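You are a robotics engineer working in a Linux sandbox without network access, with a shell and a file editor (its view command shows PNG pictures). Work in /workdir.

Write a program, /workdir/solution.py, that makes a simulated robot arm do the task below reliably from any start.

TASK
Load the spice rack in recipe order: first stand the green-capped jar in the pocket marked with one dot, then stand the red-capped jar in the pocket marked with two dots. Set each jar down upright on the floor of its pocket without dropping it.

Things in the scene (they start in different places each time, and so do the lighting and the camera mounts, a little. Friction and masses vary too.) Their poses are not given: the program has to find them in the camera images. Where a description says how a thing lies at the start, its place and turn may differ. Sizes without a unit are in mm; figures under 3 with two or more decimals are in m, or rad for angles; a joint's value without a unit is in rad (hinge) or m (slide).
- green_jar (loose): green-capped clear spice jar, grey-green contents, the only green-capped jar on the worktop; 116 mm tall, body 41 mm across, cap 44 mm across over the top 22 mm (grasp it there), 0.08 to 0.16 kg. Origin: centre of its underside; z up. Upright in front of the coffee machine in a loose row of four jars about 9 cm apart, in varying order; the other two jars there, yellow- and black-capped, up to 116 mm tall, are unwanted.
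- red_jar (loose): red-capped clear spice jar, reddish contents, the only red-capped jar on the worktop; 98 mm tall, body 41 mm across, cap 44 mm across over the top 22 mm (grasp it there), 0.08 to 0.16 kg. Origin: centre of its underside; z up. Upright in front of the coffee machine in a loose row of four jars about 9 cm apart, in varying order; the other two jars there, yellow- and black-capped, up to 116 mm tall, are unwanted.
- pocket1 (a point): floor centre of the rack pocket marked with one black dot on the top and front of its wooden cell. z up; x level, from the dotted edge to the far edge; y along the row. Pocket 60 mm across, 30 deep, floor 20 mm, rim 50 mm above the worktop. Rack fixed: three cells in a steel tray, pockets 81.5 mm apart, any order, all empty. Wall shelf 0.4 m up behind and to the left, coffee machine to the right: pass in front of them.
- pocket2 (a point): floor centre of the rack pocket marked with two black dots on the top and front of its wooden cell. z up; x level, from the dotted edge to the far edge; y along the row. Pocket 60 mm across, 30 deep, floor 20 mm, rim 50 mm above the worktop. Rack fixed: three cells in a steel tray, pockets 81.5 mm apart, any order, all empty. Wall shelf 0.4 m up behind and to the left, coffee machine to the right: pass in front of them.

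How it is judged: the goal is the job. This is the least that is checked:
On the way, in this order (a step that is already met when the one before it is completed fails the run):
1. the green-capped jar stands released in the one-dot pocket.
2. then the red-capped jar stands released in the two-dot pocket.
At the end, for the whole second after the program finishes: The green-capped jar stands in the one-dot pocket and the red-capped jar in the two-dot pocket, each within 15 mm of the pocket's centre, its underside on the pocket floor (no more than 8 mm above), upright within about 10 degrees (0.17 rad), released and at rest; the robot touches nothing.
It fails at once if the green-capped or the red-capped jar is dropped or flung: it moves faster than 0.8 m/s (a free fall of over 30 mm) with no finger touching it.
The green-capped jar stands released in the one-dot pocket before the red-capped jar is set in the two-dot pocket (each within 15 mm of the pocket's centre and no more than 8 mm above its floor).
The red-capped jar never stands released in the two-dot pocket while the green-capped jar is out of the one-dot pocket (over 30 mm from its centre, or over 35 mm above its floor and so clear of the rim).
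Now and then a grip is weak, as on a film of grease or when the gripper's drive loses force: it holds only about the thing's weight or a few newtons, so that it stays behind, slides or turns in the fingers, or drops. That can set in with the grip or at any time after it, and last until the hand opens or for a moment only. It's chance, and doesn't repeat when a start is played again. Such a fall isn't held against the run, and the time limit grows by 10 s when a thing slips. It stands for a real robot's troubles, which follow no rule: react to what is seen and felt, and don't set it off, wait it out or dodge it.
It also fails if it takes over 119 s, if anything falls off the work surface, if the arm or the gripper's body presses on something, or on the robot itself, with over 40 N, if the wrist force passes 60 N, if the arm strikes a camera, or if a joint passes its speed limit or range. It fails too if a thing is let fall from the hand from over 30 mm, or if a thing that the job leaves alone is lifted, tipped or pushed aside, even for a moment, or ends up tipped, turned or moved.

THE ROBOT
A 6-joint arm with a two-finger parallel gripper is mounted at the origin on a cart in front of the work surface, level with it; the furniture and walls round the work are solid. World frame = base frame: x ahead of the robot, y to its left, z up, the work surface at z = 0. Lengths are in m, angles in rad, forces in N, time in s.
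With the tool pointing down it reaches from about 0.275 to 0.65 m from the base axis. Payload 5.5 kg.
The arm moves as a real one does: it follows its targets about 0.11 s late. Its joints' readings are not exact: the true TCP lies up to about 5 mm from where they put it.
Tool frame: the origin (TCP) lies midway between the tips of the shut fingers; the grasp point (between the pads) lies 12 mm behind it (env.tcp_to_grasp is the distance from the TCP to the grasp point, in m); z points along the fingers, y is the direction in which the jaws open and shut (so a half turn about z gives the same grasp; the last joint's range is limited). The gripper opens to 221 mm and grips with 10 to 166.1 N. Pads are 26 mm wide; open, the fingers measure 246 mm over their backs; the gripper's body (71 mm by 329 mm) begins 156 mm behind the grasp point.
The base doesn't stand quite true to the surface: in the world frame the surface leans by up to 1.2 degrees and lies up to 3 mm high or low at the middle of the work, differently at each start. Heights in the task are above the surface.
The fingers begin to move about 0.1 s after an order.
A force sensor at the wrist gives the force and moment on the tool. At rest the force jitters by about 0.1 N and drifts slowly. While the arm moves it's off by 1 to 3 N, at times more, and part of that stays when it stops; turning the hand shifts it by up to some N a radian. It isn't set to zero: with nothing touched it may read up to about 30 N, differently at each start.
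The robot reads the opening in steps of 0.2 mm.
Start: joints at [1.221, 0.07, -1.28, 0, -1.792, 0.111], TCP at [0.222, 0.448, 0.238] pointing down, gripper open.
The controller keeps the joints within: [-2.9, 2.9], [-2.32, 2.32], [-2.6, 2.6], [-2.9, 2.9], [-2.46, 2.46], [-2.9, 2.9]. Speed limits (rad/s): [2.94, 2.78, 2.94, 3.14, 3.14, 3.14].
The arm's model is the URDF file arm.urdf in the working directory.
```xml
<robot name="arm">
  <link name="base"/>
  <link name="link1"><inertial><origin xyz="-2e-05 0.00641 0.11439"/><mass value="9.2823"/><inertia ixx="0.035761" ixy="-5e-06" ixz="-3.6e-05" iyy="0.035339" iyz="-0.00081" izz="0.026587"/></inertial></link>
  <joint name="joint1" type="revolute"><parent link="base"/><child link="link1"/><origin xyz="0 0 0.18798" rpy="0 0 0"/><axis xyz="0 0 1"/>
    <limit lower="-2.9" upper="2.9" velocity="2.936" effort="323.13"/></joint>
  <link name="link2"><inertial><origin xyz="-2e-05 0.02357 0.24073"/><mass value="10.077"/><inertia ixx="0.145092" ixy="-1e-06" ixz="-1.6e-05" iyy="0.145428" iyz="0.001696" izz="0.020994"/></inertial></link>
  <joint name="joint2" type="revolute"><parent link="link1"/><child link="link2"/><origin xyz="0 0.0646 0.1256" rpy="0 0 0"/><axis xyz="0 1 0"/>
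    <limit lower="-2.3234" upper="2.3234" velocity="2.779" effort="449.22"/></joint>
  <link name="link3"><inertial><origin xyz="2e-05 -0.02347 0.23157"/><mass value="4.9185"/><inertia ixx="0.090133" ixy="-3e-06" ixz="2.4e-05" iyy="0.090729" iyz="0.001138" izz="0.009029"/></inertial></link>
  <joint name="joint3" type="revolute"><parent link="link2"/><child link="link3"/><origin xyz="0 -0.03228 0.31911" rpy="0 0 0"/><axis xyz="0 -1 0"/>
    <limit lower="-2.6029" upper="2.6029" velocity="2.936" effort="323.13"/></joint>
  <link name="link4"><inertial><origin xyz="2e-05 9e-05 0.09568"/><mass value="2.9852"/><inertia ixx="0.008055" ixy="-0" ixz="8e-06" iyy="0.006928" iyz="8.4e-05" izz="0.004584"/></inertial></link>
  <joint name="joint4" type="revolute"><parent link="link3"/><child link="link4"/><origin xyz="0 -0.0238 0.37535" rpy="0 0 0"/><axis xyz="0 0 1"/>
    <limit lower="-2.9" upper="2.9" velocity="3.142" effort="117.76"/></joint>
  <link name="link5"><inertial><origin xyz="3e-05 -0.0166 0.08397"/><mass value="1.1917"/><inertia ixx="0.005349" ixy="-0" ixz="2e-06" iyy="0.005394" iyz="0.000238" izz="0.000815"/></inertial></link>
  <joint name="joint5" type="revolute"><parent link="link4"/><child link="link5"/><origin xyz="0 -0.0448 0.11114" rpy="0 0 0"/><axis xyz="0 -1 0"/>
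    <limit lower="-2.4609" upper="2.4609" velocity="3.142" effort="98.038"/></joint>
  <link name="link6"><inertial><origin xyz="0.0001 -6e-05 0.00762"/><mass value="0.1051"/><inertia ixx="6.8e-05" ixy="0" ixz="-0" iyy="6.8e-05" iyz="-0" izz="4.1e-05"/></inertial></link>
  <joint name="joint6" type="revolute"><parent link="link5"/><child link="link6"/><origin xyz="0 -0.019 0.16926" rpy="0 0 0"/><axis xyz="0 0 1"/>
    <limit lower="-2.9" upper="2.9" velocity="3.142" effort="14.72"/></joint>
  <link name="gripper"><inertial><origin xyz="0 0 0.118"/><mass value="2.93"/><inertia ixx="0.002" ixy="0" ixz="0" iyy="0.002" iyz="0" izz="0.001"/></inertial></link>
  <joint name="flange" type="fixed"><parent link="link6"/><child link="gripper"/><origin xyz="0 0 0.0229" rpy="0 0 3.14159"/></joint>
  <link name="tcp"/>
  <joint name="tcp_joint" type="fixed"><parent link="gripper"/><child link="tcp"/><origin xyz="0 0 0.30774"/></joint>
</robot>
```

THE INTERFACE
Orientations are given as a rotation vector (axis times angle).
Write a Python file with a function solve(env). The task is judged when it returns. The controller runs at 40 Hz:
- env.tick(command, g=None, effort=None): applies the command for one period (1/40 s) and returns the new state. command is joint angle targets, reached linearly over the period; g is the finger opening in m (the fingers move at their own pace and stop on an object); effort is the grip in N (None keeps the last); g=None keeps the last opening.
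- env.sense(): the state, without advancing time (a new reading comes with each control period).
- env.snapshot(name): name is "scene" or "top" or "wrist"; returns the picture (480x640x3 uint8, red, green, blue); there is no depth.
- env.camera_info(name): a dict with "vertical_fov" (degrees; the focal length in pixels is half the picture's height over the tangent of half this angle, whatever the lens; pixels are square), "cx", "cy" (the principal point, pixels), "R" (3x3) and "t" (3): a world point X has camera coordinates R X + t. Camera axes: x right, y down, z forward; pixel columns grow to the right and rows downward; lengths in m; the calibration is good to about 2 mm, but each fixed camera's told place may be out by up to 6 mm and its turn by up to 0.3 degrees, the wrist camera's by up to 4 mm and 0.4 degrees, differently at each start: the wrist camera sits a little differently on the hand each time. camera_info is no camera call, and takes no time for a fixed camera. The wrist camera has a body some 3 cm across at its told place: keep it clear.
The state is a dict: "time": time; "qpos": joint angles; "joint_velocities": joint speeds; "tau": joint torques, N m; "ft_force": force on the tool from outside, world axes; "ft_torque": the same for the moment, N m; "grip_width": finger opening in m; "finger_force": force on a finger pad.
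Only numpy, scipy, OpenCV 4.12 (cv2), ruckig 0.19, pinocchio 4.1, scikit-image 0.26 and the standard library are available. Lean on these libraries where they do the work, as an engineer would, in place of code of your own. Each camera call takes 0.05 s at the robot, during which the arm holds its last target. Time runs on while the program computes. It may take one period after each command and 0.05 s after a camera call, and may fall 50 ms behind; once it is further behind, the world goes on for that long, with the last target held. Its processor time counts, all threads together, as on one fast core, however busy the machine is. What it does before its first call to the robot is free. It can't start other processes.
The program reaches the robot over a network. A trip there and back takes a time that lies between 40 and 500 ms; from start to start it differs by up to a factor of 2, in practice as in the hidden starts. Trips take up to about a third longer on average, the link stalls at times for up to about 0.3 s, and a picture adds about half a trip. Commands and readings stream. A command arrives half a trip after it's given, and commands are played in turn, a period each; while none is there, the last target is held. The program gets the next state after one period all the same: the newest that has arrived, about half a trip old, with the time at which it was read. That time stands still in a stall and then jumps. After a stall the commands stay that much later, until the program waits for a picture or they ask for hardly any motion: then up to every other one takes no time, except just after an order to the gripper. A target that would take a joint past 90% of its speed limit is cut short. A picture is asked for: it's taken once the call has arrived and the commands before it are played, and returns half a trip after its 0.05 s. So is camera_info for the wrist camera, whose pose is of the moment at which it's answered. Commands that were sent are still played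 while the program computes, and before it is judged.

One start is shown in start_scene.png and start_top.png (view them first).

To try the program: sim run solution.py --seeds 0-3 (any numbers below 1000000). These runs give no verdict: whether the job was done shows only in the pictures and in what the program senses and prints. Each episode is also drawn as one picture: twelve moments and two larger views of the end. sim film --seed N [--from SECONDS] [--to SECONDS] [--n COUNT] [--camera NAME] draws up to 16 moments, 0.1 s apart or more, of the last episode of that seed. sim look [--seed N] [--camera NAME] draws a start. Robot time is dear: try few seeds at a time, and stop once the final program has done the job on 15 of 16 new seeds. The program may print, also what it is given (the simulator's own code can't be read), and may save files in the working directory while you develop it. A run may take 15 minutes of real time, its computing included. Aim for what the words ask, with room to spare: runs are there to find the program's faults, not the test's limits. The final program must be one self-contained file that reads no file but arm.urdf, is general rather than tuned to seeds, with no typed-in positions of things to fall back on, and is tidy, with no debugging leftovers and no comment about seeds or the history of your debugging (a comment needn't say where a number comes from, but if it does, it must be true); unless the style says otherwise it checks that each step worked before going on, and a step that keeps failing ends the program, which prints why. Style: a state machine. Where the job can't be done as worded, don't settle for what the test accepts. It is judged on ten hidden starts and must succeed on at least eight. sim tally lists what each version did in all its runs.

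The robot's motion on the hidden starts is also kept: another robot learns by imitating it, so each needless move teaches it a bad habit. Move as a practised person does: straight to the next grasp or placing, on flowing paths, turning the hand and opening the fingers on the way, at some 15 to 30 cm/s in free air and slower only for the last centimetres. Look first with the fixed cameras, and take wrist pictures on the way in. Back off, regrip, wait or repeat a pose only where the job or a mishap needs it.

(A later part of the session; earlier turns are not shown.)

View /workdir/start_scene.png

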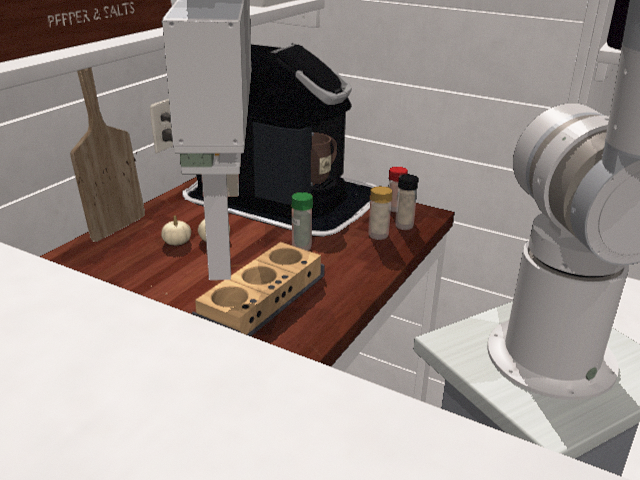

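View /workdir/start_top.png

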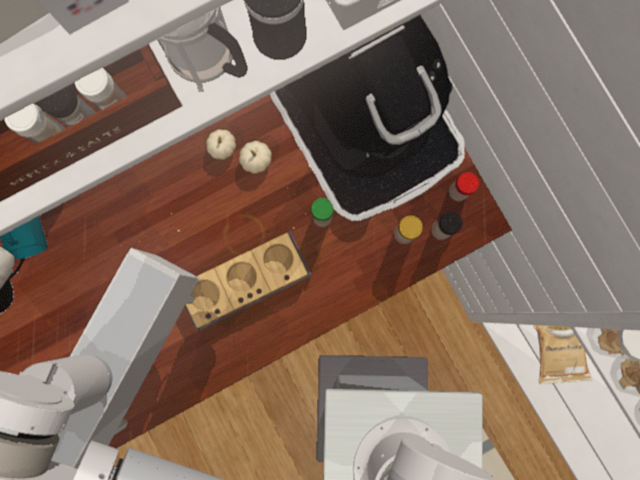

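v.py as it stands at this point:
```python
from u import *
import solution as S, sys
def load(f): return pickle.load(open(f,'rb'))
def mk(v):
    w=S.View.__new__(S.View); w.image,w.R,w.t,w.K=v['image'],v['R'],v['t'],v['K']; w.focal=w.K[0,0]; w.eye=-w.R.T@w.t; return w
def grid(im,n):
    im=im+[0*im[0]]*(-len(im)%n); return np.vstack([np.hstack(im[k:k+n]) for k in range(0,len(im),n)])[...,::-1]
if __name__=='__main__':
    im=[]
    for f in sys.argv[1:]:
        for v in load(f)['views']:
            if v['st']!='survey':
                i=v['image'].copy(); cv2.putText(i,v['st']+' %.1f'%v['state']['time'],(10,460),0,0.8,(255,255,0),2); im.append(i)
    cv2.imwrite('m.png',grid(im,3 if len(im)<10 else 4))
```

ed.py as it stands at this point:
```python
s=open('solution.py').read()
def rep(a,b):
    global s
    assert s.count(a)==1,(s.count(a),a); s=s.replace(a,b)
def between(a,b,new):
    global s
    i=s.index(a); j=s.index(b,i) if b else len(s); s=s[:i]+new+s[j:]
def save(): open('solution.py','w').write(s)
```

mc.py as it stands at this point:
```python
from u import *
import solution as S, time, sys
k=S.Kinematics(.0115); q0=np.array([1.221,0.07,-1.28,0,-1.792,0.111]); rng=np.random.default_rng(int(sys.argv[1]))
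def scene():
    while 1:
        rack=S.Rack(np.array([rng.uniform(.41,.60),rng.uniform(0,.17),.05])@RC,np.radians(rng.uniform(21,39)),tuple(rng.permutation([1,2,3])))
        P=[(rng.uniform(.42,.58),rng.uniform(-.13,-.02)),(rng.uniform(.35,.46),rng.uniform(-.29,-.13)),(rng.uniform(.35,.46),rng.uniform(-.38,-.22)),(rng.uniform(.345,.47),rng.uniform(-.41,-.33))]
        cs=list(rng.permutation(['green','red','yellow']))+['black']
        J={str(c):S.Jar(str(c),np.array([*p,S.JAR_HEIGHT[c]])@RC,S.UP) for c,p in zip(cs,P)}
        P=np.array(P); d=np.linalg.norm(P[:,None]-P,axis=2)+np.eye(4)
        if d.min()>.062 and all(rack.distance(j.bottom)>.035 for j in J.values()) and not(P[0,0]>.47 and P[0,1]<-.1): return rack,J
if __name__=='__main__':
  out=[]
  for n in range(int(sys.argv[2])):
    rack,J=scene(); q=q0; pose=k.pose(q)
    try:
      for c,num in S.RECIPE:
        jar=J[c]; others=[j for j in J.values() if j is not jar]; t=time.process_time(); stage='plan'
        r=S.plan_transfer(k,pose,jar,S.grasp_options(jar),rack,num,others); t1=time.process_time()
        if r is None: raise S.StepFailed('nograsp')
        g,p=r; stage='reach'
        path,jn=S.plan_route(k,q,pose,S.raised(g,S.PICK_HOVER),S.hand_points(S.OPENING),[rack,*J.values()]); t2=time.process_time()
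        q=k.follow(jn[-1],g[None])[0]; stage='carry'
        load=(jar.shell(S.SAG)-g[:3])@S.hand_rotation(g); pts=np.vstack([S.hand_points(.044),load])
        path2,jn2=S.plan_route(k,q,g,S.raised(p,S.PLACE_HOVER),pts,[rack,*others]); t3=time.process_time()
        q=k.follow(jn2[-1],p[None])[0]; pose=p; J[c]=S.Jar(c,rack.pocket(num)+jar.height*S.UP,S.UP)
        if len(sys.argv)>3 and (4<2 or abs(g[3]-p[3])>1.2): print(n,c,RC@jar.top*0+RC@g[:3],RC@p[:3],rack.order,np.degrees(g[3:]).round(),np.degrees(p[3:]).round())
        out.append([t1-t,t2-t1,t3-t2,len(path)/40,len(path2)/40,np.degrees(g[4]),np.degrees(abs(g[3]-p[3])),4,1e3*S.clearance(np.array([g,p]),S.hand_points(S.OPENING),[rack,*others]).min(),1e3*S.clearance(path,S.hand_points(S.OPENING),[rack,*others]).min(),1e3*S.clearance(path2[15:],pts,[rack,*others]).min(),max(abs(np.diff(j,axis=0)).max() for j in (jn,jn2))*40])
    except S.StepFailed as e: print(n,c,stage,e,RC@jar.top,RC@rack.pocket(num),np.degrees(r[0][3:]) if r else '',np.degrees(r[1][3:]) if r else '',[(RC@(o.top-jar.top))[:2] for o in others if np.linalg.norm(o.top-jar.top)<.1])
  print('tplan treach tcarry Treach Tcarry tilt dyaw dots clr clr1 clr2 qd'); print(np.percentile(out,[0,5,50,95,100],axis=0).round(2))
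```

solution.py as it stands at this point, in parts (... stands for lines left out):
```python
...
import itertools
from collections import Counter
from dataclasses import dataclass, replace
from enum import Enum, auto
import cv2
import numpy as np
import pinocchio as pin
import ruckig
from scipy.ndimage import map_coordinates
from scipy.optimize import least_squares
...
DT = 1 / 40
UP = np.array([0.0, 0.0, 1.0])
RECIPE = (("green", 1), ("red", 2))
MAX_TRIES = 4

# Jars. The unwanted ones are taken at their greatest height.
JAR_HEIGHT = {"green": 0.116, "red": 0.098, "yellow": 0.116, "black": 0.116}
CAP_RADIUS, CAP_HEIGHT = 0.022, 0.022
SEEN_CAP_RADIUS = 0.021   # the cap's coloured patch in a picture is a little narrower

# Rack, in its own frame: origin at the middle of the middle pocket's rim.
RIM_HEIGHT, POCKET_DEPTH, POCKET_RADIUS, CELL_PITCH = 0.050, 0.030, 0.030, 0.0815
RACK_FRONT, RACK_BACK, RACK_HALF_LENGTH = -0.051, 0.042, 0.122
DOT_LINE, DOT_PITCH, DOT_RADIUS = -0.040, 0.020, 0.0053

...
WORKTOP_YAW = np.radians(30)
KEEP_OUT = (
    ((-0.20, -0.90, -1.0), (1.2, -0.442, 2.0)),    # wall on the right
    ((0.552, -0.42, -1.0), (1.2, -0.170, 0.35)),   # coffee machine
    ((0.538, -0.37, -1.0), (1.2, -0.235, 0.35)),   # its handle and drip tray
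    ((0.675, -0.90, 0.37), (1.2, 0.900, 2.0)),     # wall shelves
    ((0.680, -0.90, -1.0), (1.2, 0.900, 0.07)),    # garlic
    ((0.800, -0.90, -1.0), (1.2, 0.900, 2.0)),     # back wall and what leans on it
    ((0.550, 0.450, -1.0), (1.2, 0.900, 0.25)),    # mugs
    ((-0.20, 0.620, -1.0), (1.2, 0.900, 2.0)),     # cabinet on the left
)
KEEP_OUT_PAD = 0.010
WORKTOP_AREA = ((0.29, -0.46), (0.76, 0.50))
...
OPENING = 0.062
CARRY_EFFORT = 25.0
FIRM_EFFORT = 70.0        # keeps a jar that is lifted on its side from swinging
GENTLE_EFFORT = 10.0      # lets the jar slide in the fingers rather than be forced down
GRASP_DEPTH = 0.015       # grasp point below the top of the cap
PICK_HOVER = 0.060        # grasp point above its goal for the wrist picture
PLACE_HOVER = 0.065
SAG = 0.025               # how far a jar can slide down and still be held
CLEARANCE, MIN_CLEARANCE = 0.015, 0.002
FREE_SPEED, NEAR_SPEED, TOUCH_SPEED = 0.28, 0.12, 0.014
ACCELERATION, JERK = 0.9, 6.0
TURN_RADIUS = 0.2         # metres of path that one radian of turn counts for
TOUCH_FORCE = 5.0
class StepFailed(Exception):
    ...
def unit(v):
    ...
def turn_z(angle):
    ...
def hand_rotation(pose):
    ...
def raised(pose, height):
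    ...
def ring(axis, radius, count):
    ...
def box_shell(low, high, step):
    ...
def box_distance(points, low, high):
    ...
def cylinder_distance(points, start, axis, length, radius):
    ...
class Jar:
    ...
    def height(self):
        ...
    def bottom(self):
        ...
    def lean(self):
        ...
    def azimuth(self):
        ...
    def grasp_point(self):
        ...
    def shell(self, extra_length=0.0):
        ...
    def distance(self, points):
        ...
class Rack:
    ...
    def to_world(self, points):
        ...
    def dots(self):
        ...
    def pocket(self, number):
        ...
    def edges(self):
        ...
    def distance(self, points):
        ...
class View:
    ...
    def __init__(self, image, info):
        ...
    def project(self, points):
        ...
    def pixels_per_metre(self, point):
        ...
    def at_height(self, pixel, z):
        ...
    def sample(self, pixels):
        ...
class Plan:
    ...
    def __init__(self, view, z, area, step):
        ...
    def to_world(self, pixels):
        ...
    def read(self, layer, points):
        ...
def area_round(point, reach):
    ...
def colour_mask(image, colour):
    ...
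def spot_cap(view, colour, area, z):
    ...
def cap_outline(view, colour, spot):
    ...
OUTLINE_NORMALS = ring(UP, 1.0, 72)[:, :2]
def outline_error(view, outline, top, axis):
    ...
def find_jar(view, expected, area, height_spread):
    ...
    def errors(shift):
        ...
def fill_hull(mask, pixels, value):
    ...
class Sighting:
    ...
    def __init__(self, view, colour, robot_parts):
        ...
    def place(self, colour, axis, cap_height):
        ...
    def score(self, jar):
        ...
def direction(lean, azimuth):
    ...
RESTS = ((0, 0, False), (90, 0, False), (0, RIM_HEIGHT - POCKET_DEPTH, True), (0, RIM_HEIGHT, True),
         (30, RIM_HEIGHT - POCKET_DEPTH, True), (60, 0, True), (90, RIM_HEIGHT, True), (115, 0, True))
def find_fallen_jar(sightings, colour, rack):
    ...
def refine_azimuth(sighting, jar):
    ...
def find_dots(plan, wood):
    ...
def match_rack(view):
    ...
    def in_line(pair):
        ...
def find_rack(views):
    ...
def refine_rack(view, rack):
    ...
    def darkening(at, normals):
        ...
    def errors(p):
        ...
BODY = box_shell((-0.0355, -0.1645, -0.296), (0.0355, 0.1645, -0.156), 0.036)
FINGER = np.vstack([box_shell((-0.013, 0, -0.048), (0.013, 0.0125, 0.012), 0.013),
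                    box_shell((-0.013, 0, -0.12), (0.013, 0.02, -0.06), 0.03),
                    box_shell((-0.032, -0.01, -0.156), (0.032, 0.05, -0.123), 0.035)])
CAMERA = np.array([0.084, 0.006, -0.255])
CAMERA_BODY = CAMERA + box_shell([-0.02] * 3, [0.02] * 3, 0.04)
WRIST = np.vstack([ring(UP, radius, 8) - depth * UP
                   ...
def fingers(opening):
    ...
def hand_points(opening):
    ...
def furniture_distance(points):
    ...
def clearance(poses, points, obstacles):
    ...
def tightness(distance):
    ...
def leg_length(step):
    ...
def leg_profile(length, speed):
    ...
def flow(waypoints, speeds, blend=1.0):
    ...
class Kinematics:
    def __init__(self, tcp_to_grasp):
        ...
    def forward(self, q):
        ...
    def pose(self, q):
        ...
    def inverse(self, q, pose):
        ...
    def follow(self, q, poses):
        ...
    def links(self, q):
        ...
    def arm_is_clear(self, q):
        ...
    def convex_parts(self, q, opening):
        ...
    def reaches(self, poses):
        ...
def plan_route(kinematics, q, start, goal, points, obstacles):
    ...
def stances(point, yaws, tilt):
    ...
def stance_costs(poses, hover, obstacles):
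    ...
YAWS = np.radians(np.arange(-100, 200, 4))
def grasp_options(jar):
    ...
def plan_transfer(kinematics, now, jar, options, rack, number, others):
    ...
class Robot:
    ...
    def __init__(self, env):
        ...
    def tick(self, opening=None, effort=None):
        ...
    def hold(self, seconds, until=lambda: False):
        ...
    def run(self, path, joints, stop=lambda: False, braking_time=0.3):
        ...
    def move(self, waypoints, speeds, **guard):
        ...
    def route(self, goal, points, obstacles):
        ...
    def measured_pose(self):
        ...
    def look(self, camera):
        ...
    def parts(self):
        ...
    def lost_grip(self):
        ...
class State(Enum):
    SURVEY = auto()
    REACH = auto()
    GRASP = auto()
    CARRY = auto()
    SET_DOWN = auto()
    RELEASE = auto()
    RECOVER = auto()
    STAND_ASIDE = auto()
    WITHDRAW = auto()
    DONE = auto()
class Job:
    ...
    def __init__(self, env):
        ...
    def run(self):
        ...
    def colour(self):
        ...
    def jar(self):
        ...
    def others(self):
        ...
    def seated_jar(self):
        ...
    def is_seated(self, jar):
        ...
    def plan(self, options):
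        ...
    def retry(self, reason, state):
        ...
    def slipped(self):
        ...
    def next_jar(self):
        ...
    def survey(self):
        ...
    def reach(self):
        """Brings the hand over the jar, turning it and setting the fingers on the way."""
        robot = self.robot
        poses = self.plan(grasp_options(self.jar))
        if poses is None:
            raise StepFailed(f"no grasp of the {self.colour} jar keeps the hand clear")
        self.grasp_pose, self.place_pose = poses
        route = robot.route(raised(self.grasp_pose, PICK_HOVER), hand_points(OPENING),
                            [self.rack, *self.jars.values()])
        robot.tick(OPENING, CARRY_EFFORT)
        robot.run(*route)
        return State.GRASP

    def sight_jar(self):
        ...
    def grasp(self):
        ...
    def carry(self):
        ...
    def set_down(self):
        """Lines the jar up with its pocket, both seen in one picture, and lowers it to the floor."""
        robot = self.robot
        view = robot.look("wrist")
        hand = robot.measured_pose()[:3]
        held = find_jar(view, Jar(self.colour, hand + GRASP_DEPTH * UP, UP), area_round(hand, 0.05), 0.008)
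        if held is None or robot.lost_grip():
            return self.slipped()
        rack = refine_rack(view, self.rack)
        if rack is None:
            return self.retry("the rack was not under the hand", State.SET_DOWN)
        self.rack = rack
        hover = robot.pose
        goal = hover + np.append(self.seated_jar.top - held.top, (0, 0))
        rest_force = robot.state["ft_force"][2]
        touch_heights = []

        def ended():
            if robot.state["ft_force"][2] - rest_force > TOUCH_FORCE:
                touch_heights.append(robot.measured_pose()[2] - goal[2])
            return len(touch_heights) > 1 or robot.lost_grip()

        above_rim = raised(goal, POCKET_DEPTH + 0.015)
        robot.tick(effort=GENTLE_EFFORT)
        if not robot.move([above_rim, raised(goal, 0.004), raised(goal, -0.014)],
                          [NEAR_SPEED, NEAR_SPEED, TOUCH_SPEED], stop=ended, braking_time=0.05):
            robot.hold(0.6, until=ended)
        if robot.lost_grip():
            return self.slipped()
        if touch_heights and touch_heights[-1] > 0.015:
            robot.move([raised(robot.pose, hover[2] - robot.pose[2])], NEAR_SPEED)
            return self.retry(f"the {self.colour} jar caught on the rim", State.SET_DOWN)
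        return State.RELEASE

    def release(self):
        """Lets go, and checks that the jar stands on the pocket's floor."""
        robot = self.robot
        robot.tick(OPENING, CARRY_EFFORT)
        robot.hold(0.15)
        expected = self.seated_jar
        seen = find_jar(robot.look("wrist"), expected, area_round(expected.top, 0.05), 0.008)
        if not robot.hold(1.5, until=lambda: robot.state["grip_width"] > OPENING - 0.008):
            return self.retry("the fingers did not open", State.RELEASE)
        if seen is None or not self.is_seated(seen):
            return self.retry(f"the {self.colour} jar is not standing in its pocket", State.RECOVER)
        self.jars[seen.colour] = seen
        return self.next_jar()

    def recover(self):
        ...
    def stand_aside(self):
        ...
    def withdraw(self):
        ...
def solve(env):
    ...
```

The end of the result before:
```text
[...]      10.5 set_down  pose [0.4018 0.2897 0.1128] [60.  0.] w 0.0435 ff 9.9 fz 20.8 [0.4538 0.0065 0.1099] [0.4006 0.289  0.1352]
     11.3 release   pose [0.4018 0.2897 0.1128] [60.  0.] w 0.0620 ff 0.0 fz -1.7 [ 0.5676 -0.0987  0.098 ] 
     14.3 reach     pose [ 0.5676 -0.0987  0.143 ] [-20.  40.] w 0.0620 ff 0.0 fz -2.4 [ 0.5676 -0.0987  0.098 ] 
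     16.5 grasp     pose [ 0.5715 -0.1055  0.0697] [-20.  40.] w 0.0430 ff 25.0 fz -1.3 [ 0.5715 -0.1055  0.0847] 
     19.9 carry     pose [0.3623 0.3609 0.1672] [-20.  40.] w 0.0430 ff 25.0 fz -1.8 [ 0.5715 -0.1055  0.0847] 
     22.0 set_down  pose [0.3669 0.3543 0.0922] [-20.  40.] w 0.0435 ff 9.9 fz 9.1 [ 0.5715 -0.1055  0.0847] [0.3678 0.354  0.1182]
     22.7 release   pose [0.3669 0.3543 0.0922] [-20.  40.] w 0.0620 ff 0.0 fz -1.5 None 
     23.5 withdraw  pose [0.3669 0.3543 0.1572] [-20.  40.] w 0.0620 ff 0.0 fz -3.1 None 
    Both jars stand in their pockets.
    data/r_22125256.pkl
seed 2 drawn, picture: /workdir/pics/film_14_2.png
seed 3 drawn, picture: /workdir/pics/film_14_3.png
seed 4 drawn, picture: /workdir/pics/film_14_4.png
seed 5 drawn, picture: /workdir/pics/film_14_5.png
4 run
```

```bash
cd /workdir; cat > ft.py <<'E'
from v import *
k=S.Kinematics(.0115)
for f in sys.argv[2:]:
    L=load(f); print(f); St=L['states']+[('end',len(L['ticks']),0)]
    f0=L['ticks'][0][2]['ft_force']
    print('  ',[(n,round(max([np.linalg.norm(s['ft_force']-f0) for p,q,s in L['ticks'][a:St[j+1][1]]]+[0]))) for j,(n,a,t) in enumerate(St[:-1])])
    for j,(n,a,t) in enumerate(L['states']):
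        if n=='set_down':
            v=[v for v in L['views'] if v['st']=='set_down' and v['state']['time']>=t][0]
            T=L['ticks'][a+6:St[j+1][1]+6]; i=[i for i,(p,q,s) in enumerate(T) if s['ft_force'][2]-f0[2]>7]
            if not i: print('no touch'); continue
            i=i[0]; zt=k.pose(T[i][2]['qpos'])[2]
            w=mk(v); hand=v['mpose'][:3]; c='green' if v['pose'][2]>.176 else 'red'
            rack=S.refine_rack(w,S.find_rack([mk(x) for x in L['views'][:2]])); held=S.find_jar(w,S.Jar(c,hand+.015*S.UP,S.UP),S.area_round(hand,.05),.008)
            print('  ',c,'touch - expected %.1f'%(1e3*(zt-(hand[2]+rack.pocket(1)[2]-held.bottom[2]))),'depth in hand %.1f'%(1e3*(held.top-hand)[2]),'xy',(1e3*(held.top-hand)@S.turn_z(v['pose'][3]))[:2].round(1),'overshoot %.1f'%(1e3*(zt-T[-1][0][2])))
            if sys.argv[1]=='v':
              for p,q,s in T[i-2::2]: print('      %.2f %.4f %.4f'%(s['time'],p[2],k.pose(s['qpos'])[2]),(s['ft_force']-f0).round(1),round(s['finger_force'],1))
E
python ft.py v data/r_22125265.pkl data/r_22125256.pkl; python ft.py n data/r_22125260.pkl data/r_22125257.pkl; python v.py data/r_22125256.pkl data/r_22125260.pkl
```

View /workdir/m.png

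View /workdir/pics/film_14_5.png

```text
data/r_22125265.pkl
   [('survey', 0), ('reach', 4), ('grasp', 4), ('carry', 6), ('set_down', 22), ('release', 49), ('reach', 5), ('grasp', 5), ('carry', 6), ('set_down', 21), ('release', 53), ('withdraw', 5)]
   green touch - expected 0.3 depth in hand 13.8 xy [0.8 0.7] overshoot 4.8
      9.61 0.1175 0.1217 [ 0.  -1.5 -0.8] 10.0
      9.66 0.1168 0.1211 [-2.5 -2.1 22.3] 10.0
      9.69 0.1163 0.1209 [-3.2 -2.6 19.8] 10.0
      9.76 0.1163 0.1206 [-2.9 -3.1 20.7] 10.0
      9.80 0.1163 0.1203 [-3.1 -3.3 20.7] 10.0
      9.86 0.1163 0.1196 [-2.9 -3.8 20.3] 10.0
   red touch - expected -4.4 depth in hand 11.6 xy [0.1 0.9] overshoot 4.5
      19.84 0.0973 0.1010 [ 0.5 -1.8 -1.4] 10.0
      19.88 0.0966 0.1005 [-3.5 -0.4 17.9] 9.9
      19.93 0.0961 0.1004 [-3.9 -2.4 20.2] 10.0
      19.99 0.0961 0.1000 [-3.8 -4.1 21.9] 10.0
      20.04 0.0961 0.0996 [-3.3 -5.1 20.6] 10.0
      20.09 0.0961 0.0990 [-2.7 -5.6 20.1] 10.0
data/r_22125256.pkl
   [('survey', 0), ('reach', 4), ('grasp', 3), ('carry', 5), ('set_down', 23), ('release', 37), ('reach', 5), ('grasp', 4), ('carry', 6), ('set_down', 11), ('release', 22), ('withdraw', 4)]
   green touch - expected -2.5 depth in hand 13.8 xy [-0.4 -0.3] overshoot 6.2
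      10.44 0.1140 0.1195 [-0.2  0.4 -0.9] 10.0
      10.48 0.1133 0.1189 [ 0.3  1.5 12.8] 9.9
      10.54 0.1128 0.1187 [-3.6  1.2 22.4] 9.9
      10.59 0.1128 0.1185 [-3.6  0.3 21.6] 9.9
      10.65 0.1128 0.1179 [-3.5  0.7 20. ] 9.9
      10.70 0.1128 0.1173 [-3.6  0.9 20.3] 9.9
   red touch - expected 0.5 depth in hand 20.4 xy [ 0.9 -0.3] overshoot 6.6
      21.89 0.0931 0.0991 [-0.1  0.2 -0.9] 10.0
      21.93 0.0924 0.0988 [-2.   1.   8.4] 10.0
      21.98 0.0922 0.0988 [-3.3 -0.3 14.2] 9.9
      22.02 0.0922 0.0987 [-4.  -0.1 17.4] 9.9
      22.06 0.0922 0.0986 [-4.2 -0.4 19.9] 10.0
data/r_22125260.pkl
   [('survey', 0), ('reach', 4), ('grasp', 3), ('carry', 6), ('set_down', 12), ('release', 23), ('reach', 5), ('grasp', 5), ('carry', 5), ('set_down', 16), ('release', 26), ('withdraw', 5)]
   green touch - expected -3.0 depth in hand 18.0 xy [ 0.5 -0.2] overshoot 6.5
   red touch - expected -10.7 depth in hand 14.6 xy [ 1.  -0.2] overshoot 2.1
data/r_22125257.pkl
   [('survey', 0), ('reach', 5), ('grasp', 5), ('carry', 8), ('set_down', 14), ('release', 34), ('reach', 7), ('grasp', 4), ('carry', 7), ('set_down', 12), ('release', 36), ('withdraw', 5)]
   green touch - expected -3.4 depth in hand 16.5 xy [1.3 0.9] overshoot 5.2
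   red touch - expected -4.4 depth in hand 22.4 xy [2.1 0.7] overshoot 5.3
```

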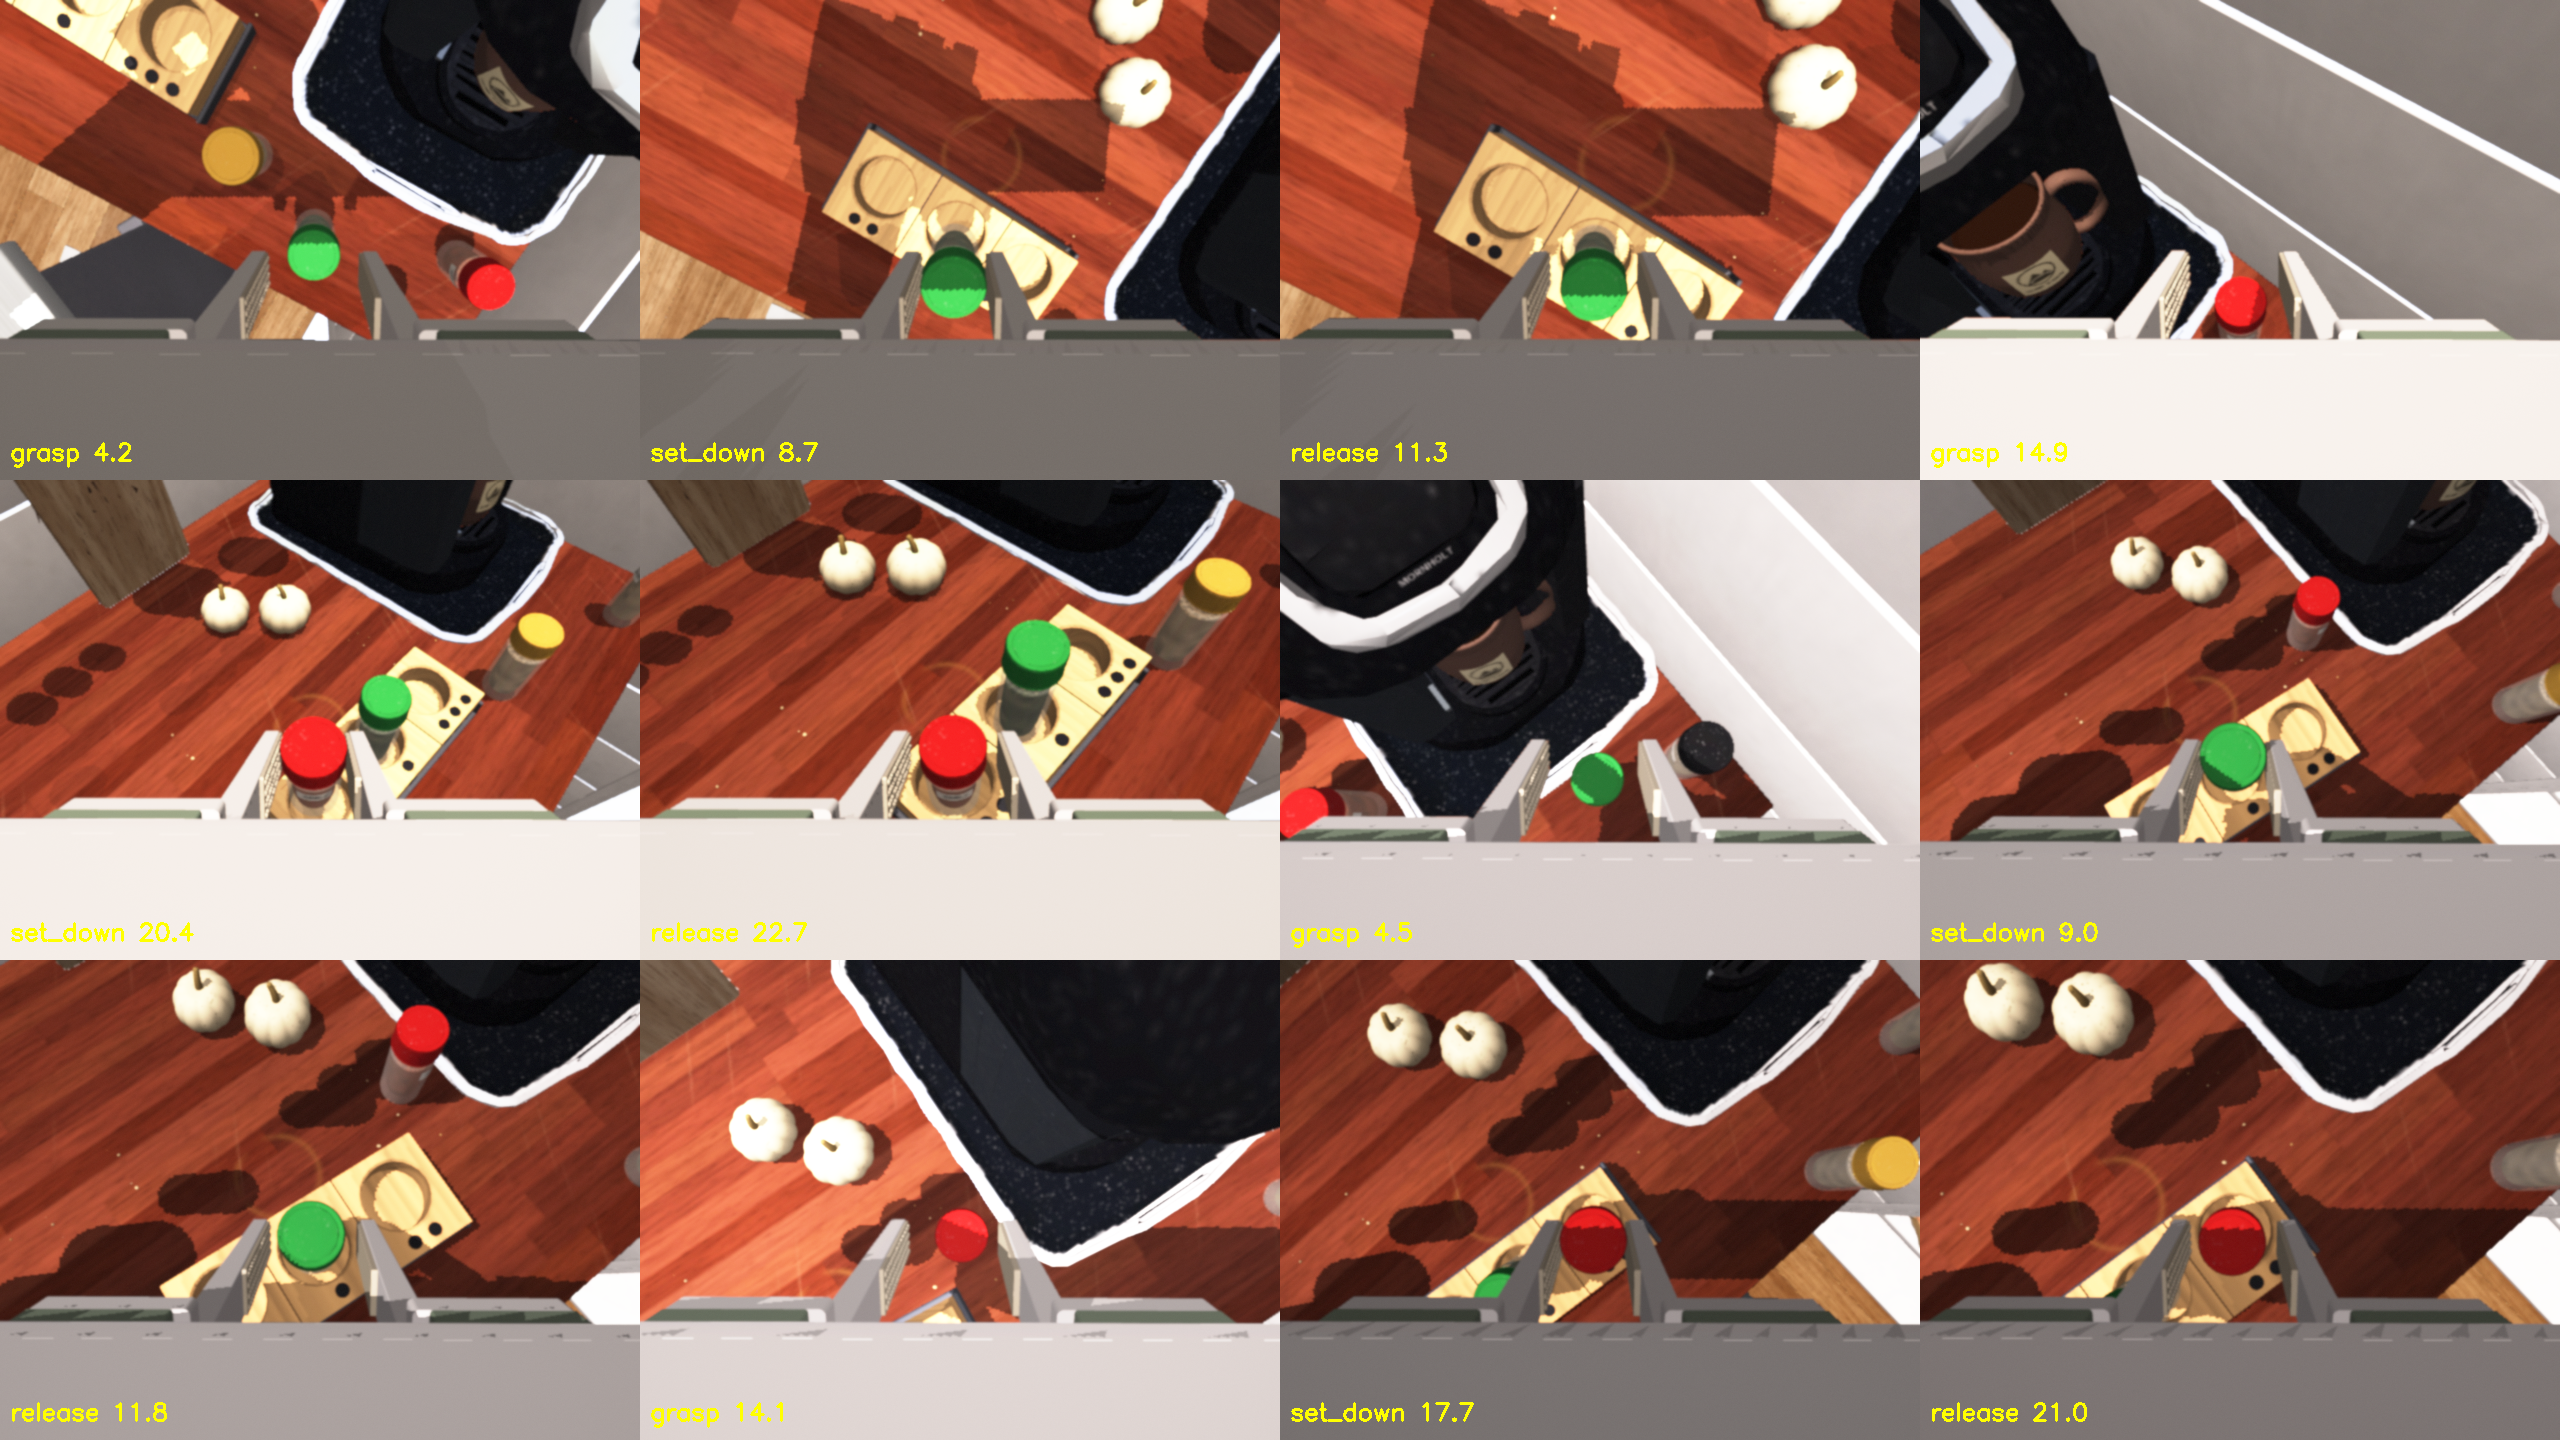

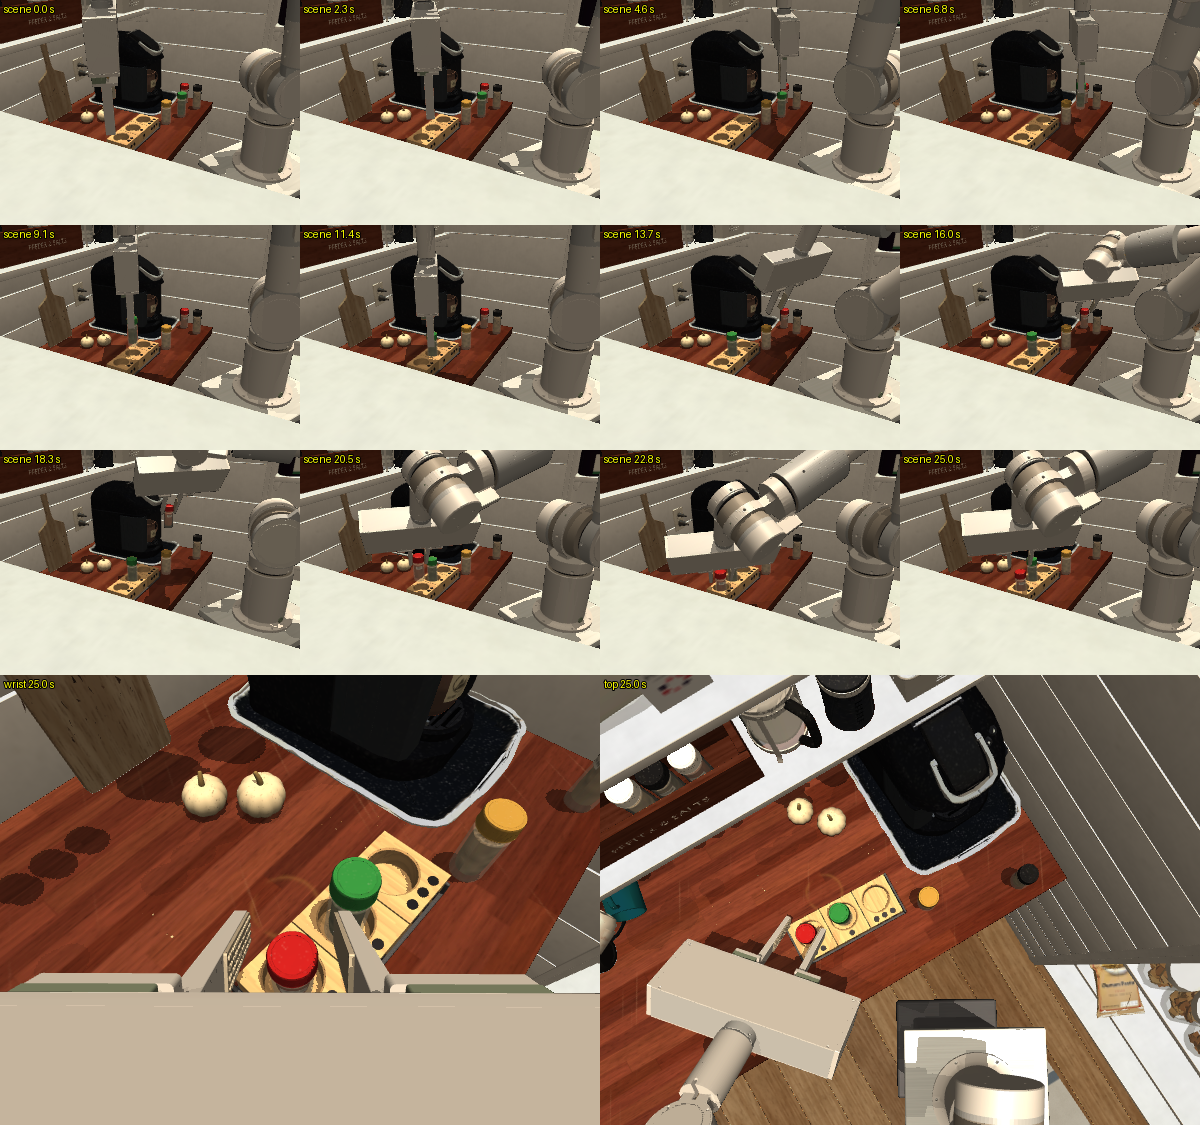

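```bash
cd /workdir; python - <<'E'
from ed import *
rep("SEEN_CAP_RADIUS = 0.021   #","SEEN_CAP_RADIUS = 0.0207  #")
s2=None
rep("""        robot.tick(OPENING, CARRY_EFFORT)
        robot.hold(0.15)""","""        robot.tick(OPENING)
        robot.hold(0.15)""")
rep("""        robot.tick(OPENING, CARRY_EFFORT)
        robot.hold(0.5)""","""        robot.tick(OPENING)
        robot.hold(0.5)""")
rep("raised(goal, 0.004), raised(goal, -0.014)","raised(goal, 0.005), raised(goal, -0.014)")
save()
E
sed -i 's/d.min()>.062/d.min()>.07/' mc.py; for i in 1 2 3; do OMP_NUM_THREADS=1 python mc.py $i 300 & done; wait
cat > inj.py <<'E'


_carry = Job.carry
_done = []
def _inj(self):
    import random
    if len(_done) < 1 and self.colour == COL:
        _done.append(1)
        r = self.robot; n = int(len(self.carry_route[0]) * random.Random(int(abs(r.pose[0]) * 1e6)).uniform(LO, HI)); c = [0]
        env = r.env
        class E:
            def __getattr__(s, a): return getattr(env, a)
            def tick(s, q, g=None, e=None):
                c[0] += 1
                if c[0] == n: g = 0.05; print('INJECT at', r.pose)
                if c[0] == n + 8: g = 0.0; r.env = env
                return env.tick(q, g, e)
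        r.env = E()
    return _carry(self)
Job.carry = _inj
_ffj = find_fallen_jar
def find_fallen_jar(s, c, r):
    j = _ffj(s, c, r); print('   fallen', len(s), j and (j.top.round(3), np.degrees([j.lean, j.azimuth]).round())); return j
E
(cat solution.py wrap.py inj.py; echo "COL='green';LO=.25;HI=.8") > devdrop.py; sim run devdrop.py --seeds 6-9
```

```text
264 red plan nograsp [ 0.4494 -0.3527  0.098 ] [0.5906 0.1531 0.02  ]   [array([-0.0699,  0.0045])]
tplan treach tcarry Treach Tcarry tilt dyaw dots clr clr1 clr2 qd
[[ 0.01  0.01  0.01  1.23  1.23  0.    0.    4.    3.54  3.88  4.83  0.47]
 [ 0.01  0.01  0.01  1.55  1.35  0.    0.    4.   12.76  9.    8.81  0.57]
 [ 0.02  0.01  0.04  2.15  2.42  4.    0.    4.   15.71  9.   10.    0.76]
 [ 0.05  0.03  0.12  2.95  3.2  24.   16.    4.   27.7  38.1  10.    1.15]
 [ 0.1   0.06  0.18  3.3   3.7  40.   60.    4.   47.79 92.28 10.    1.95]]
13 red carry there is no clear path [ 0.4456 -0.3437  0.098 ] [0.5697 0.0225 0.02  ] [-16.  32.] [-24.  32.] [array([-0.069 , -0.0353])]
tplan treach tcarry Treach Tcarry tilt dyaw dots clr clr1 clr2 qd
[[  0.01   0.01   0.01   1.23   1.23   0.     0.     4.     2.86   3.68   4.09   0.48]
 [  0.01   0.01   0.02   1.55   1.38   0.     0.     4.    12.12   9.     8.93   0.56]
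 [  0.02   0.01   0.04   2.1    2.4    4.     0.     4.    15.78   9.    10.     0.74]
 [  0.05   0.03   0.11   2.92   3.25  28.    12.     4.    26.42  37.39  10.     1.13]
 [  0.07   0.11   0.16   3.8    3.65  44.   124.     4.    51.99  86.02  10.     1.7 ]]
91 red plan nograsp [ 0.4454 -0.3623  0.098 ] [0.535  0.1375 0.02  ]   [array([-0.0766,  0.0037])]
164 red plan nograsp [ 0.456  -0.3415  0.098 ] [0.5728 0.0574 0.02  ]   [array([-0.0768, -0.0089])]
tplan treach tcarry Treach Tcarry tilt dyaw dots clr clr1 clr2 qd
[[ 0.01  0.01  0.01  1.2   1.23  0.    0.    4.    4.49  5.36  3.93  0.45]
 [ 0.01  0.01  0.01  1.57  1.35  0.    0.    4.   12.81  9.    9.27  0.57]
 [ 0.02  0.01  0.04  2.12  2.4   4.    0.    4.   15.88  9.   10.    0.75]
 [ 0.05  0.03  0.12  2.92  3.22 24.   12.6   4.   26.34 40.09 10.    1.09]
 [ 0.07  0.06  0.21  3.3   3.85 40.   44.    4.   51.7  98.27 10.    1.66]]
seed 6: ran (11.53 s, 0.17 s of it while the program computed)
  peaks (forces smoothed over 0.04 s; joint_speed as a share of its limit): {'wrist_N': 6.97, 'joint_speed': 0.24}
  printed:
      1.3 survey    pose [0.2222 0.4476 0.2494] [64. -0.] w 0.2211 ff 0.0 fz 1.2 [ 0.4932 -0.0062  0.116 ] 
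      3.9 reach     pose [ 0.4932 -0.0062  0.161 ] [28.  4.] w 0.0620 ff 0.0 fz 0.5 [ 0.4932 -0.0062  0.116 ] 
      6.0 grasp     pose [ 0.4873 -0.0021  0.1061] [28.  4.] w 0.0435 ff 24.9 fz 5.5 [ 0.4873 -0.0021  0.1211] 
    INJECT at [0.44394157 0.07307765 0.20718676 0.48869219 0.06981317]
    Trouble: the green jar slipped out of the fingers.
      8.0 carry     pose [0.3664 0.2076 0.196 ] [28.  4.] w 0.0026 ff 0.0 fz 3.1 [ 0.4873 -0.0021  0.1211] 
       fallen 2 (array([ 0.511, -0.102,  0.022]), array([ 90., -56.]))
      9.1 recover   pose [0.3664 0.2076 0.196 ] [28.  4.] w 0.0618 ff 0.0 fz 1.5 [ 0.5105 -0.1015  0.022 ] 
    Giving up: no grasp of the green jar keeps the hand clear.
    data/r_22253429.pkl
seed 7: ran (11.14 s, 0.2 s of it while the program computed)
  peaks (forces smoothed over 0.04 s; joint_speed as a share of its limit): {'wrist_N': 5.97, 'joint_speed': 0.27}
  printed:
      0.9 survey    pose [0.2222 0.4476 0.2494] [64. -0.] w 0.2211 ff 0.0 fz 0.9 [0.4636 0.069  0.116 ] 
      3.2 reach     pose [0.4636 0.069  0.161 ] [52. 12.] w 0.0620 ff 0.0 fz -0.3 [0.4636 0.069  0.116 ] 
      5.1 grasp     pose [0.4571 0.0698 0.1043] [52. 12.] w 0.0435 ff 25.0 fz 3.2 [0.4571 0.0698 0.1193] 
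    INJECT at [0.47132676 0.33816943 0.23130382 0.90757121 0.20943951]
      7.5 carry     pose [0.4723 0.3566 0.1911] [52. 12.] w 0.0439 ff 0.0 fz 2.2 [0.4571 0.0698 0.1193] 
    Trouble: the green jar slipped out of the fingers.
      8.0 set_down  pose [0.4723 0.3566 0.1911] [52. 12.] w 0.0005 ff 0.0 fz 1.2 [0.4571 0.0698 0.1193] [0.4723 0.3566 0.1411]
       fallen 2 (array([0.523, 0.514, 0.022]), array([  90., -144.]))
      9.0 recover   pose [0.4723 0.3566 0.1911] [52. 12.] w 0.0618 ff 0.0 fz 0.9 [0.5235 0.5138 0.022 ] 
    Giving up: no grasp of the green jar keeps the hand clear.
    data/r_22253414.pkl
seed 8: ran (20.73 s, 0.12 s of it while the program computed)
  peaks (forces smoothed over 0.04 s; joint_speed as a share of its limit): {'wrist_N': 7.73, 'joint_speed': 0.23}
  printed:
      0.9 survey    pose [0.2222 0.4476 0.2494] [64. -0.] w 0.2211 ff 0.0 fz 6.2 [0.4945 0.2116 0.116 ] 
      3.1 reach     pose [0.4945 0.2116 0.161 ] [ 4. -0.] w 0.0620 ff 0.0 fz 6.3 [0.4945 0.2116 0.116 ] 
      5.0 grasp     pose [0.4906 0.2149 0.102 ] [4. 0.] w 0.0435 ff 24.8 fz 7.7 [0.4906 0.2149 0.117 ] 
    INJECT at [0.43748942 0.26526026 0.20594927 0.06981317 0.        ]
    Trouble: the green jar slipped out of the fingers.
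      6.9 carry     pose [0.3546 0.3438 0.192 ] [4. 0.] w 0.0033 ff 0.0 fz 8.3 [0.4906 0.2149 0.117 ] 
       fallen 0 None
    Trouble: the green jar is not in sight.
      7.9 recover   pose [0.3546 0.3438 0.192 ] [4. 0.] w 0.0618 ff 0.0 fz 6.2 [0.4906 0.2149 0.117 ] 
     10.0 stand_aside pose [0.2222 0.4476 0.2494] [64. -0.] w 0.0620 ff 0.0 fz 6.9 [0.4906 0.2149 0.117 ] 
       fallen 0 None
    Trouble: the green jar is not in sight.
     11.0 recover   pose [0.2222 0.4476 0.2494] [64. -0.] w 0.0620 ff 0.0 fz 6.3 [0.4906 0.2149 0.117 ] 
     13.9 stand_aside pose [0.4887 0.1042 0.2494] [29. -0.] w 0.0620 ff 0.0 fz 6.4 [0.4906 0.2149 0.117 ] 
       fallen 0 None
    Trouble: the green jar is not in sight.
     14.9 recover   pose [0.4887 0.1042 0.2494] [29. -0.] w 0.0620 ff 0.0 fz 6.0 [0.4906 0.2149 0.117 ] 
     17.6 stand_aside pose [0.2222 0.4476 0.2494] [64. -0.] w 0.0620 ff 0.0 fz 6.5 [0.4906 0.2149 0.117 ] 
       fallen 0 None
    Trouble: the green jar is not in sight.
    Giving up: the green jar is not in sight, 4 times.
    data/r_22253512.pkl
seed 9: ran (11.57 s, 0.27 s of it while the program computed)
  peaks (forces smoothed over 0.04 s; joint_speed as a share of its limit): {'wrist_N': 4.03, 'joint_speed': 0.32}
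  printed:
      0.9 survey    pose [0.2222 0.4476 0.2494] [64. -0.] w 0.2211 ff 0.0 fz -5.4 [ 0.5344 -0.0656  0.116 ] 
      4.0 reach     pose [ 0.5344 -0.0656  0.161 ] [-16.  24.] w 0.0620 ff 0.0 fz -6.2 [ 0.5344 -0.0656  0.116 ] 
      5.8 grasp     pose [ 0.5261 -0.0695  0.1011] [-16.  24.] w 0.0435 ff 24.9 fz -5.0 [ 0.5261 -0.0695  0.1161] 
    INJECT at [ 0.4161305   0.14890952  0.24983137 -0.27925268  0.41887902]
    Trouble: the green jar slipped out of the fingers.
      8.5 carry     pose [0.3373 0.3055 0.221 ] [-16.  24.] w 0.0038 ff 0.0 fz -4.9 [ 0.5261 -0.0695  0.1161] 
       fallen 3 (array([0.459, 0.326, 0.022]), array([ 90., -72.]))
      9.5 recover   pose [0.3373 0.3055 0.221 ] [-16.  24.] w 0.0618 ff 0.0 fz -5.3 [0.459  0.3263 0.022 ] 
    Giving up: no grasp of the green jar keeps the hand clear.
    data/r_22253446.pkl
seed 6 drawn, picture: /workdir/pics/film_18_6.png
seed 7 drawn, picture: /workdir/pics/film_18_7.png
seed 8 drawn, picture: /workdir/pics/film_18_8.png
seed 9 drawn, picture: /workdir/pics/film_18_9.png
4 run
```

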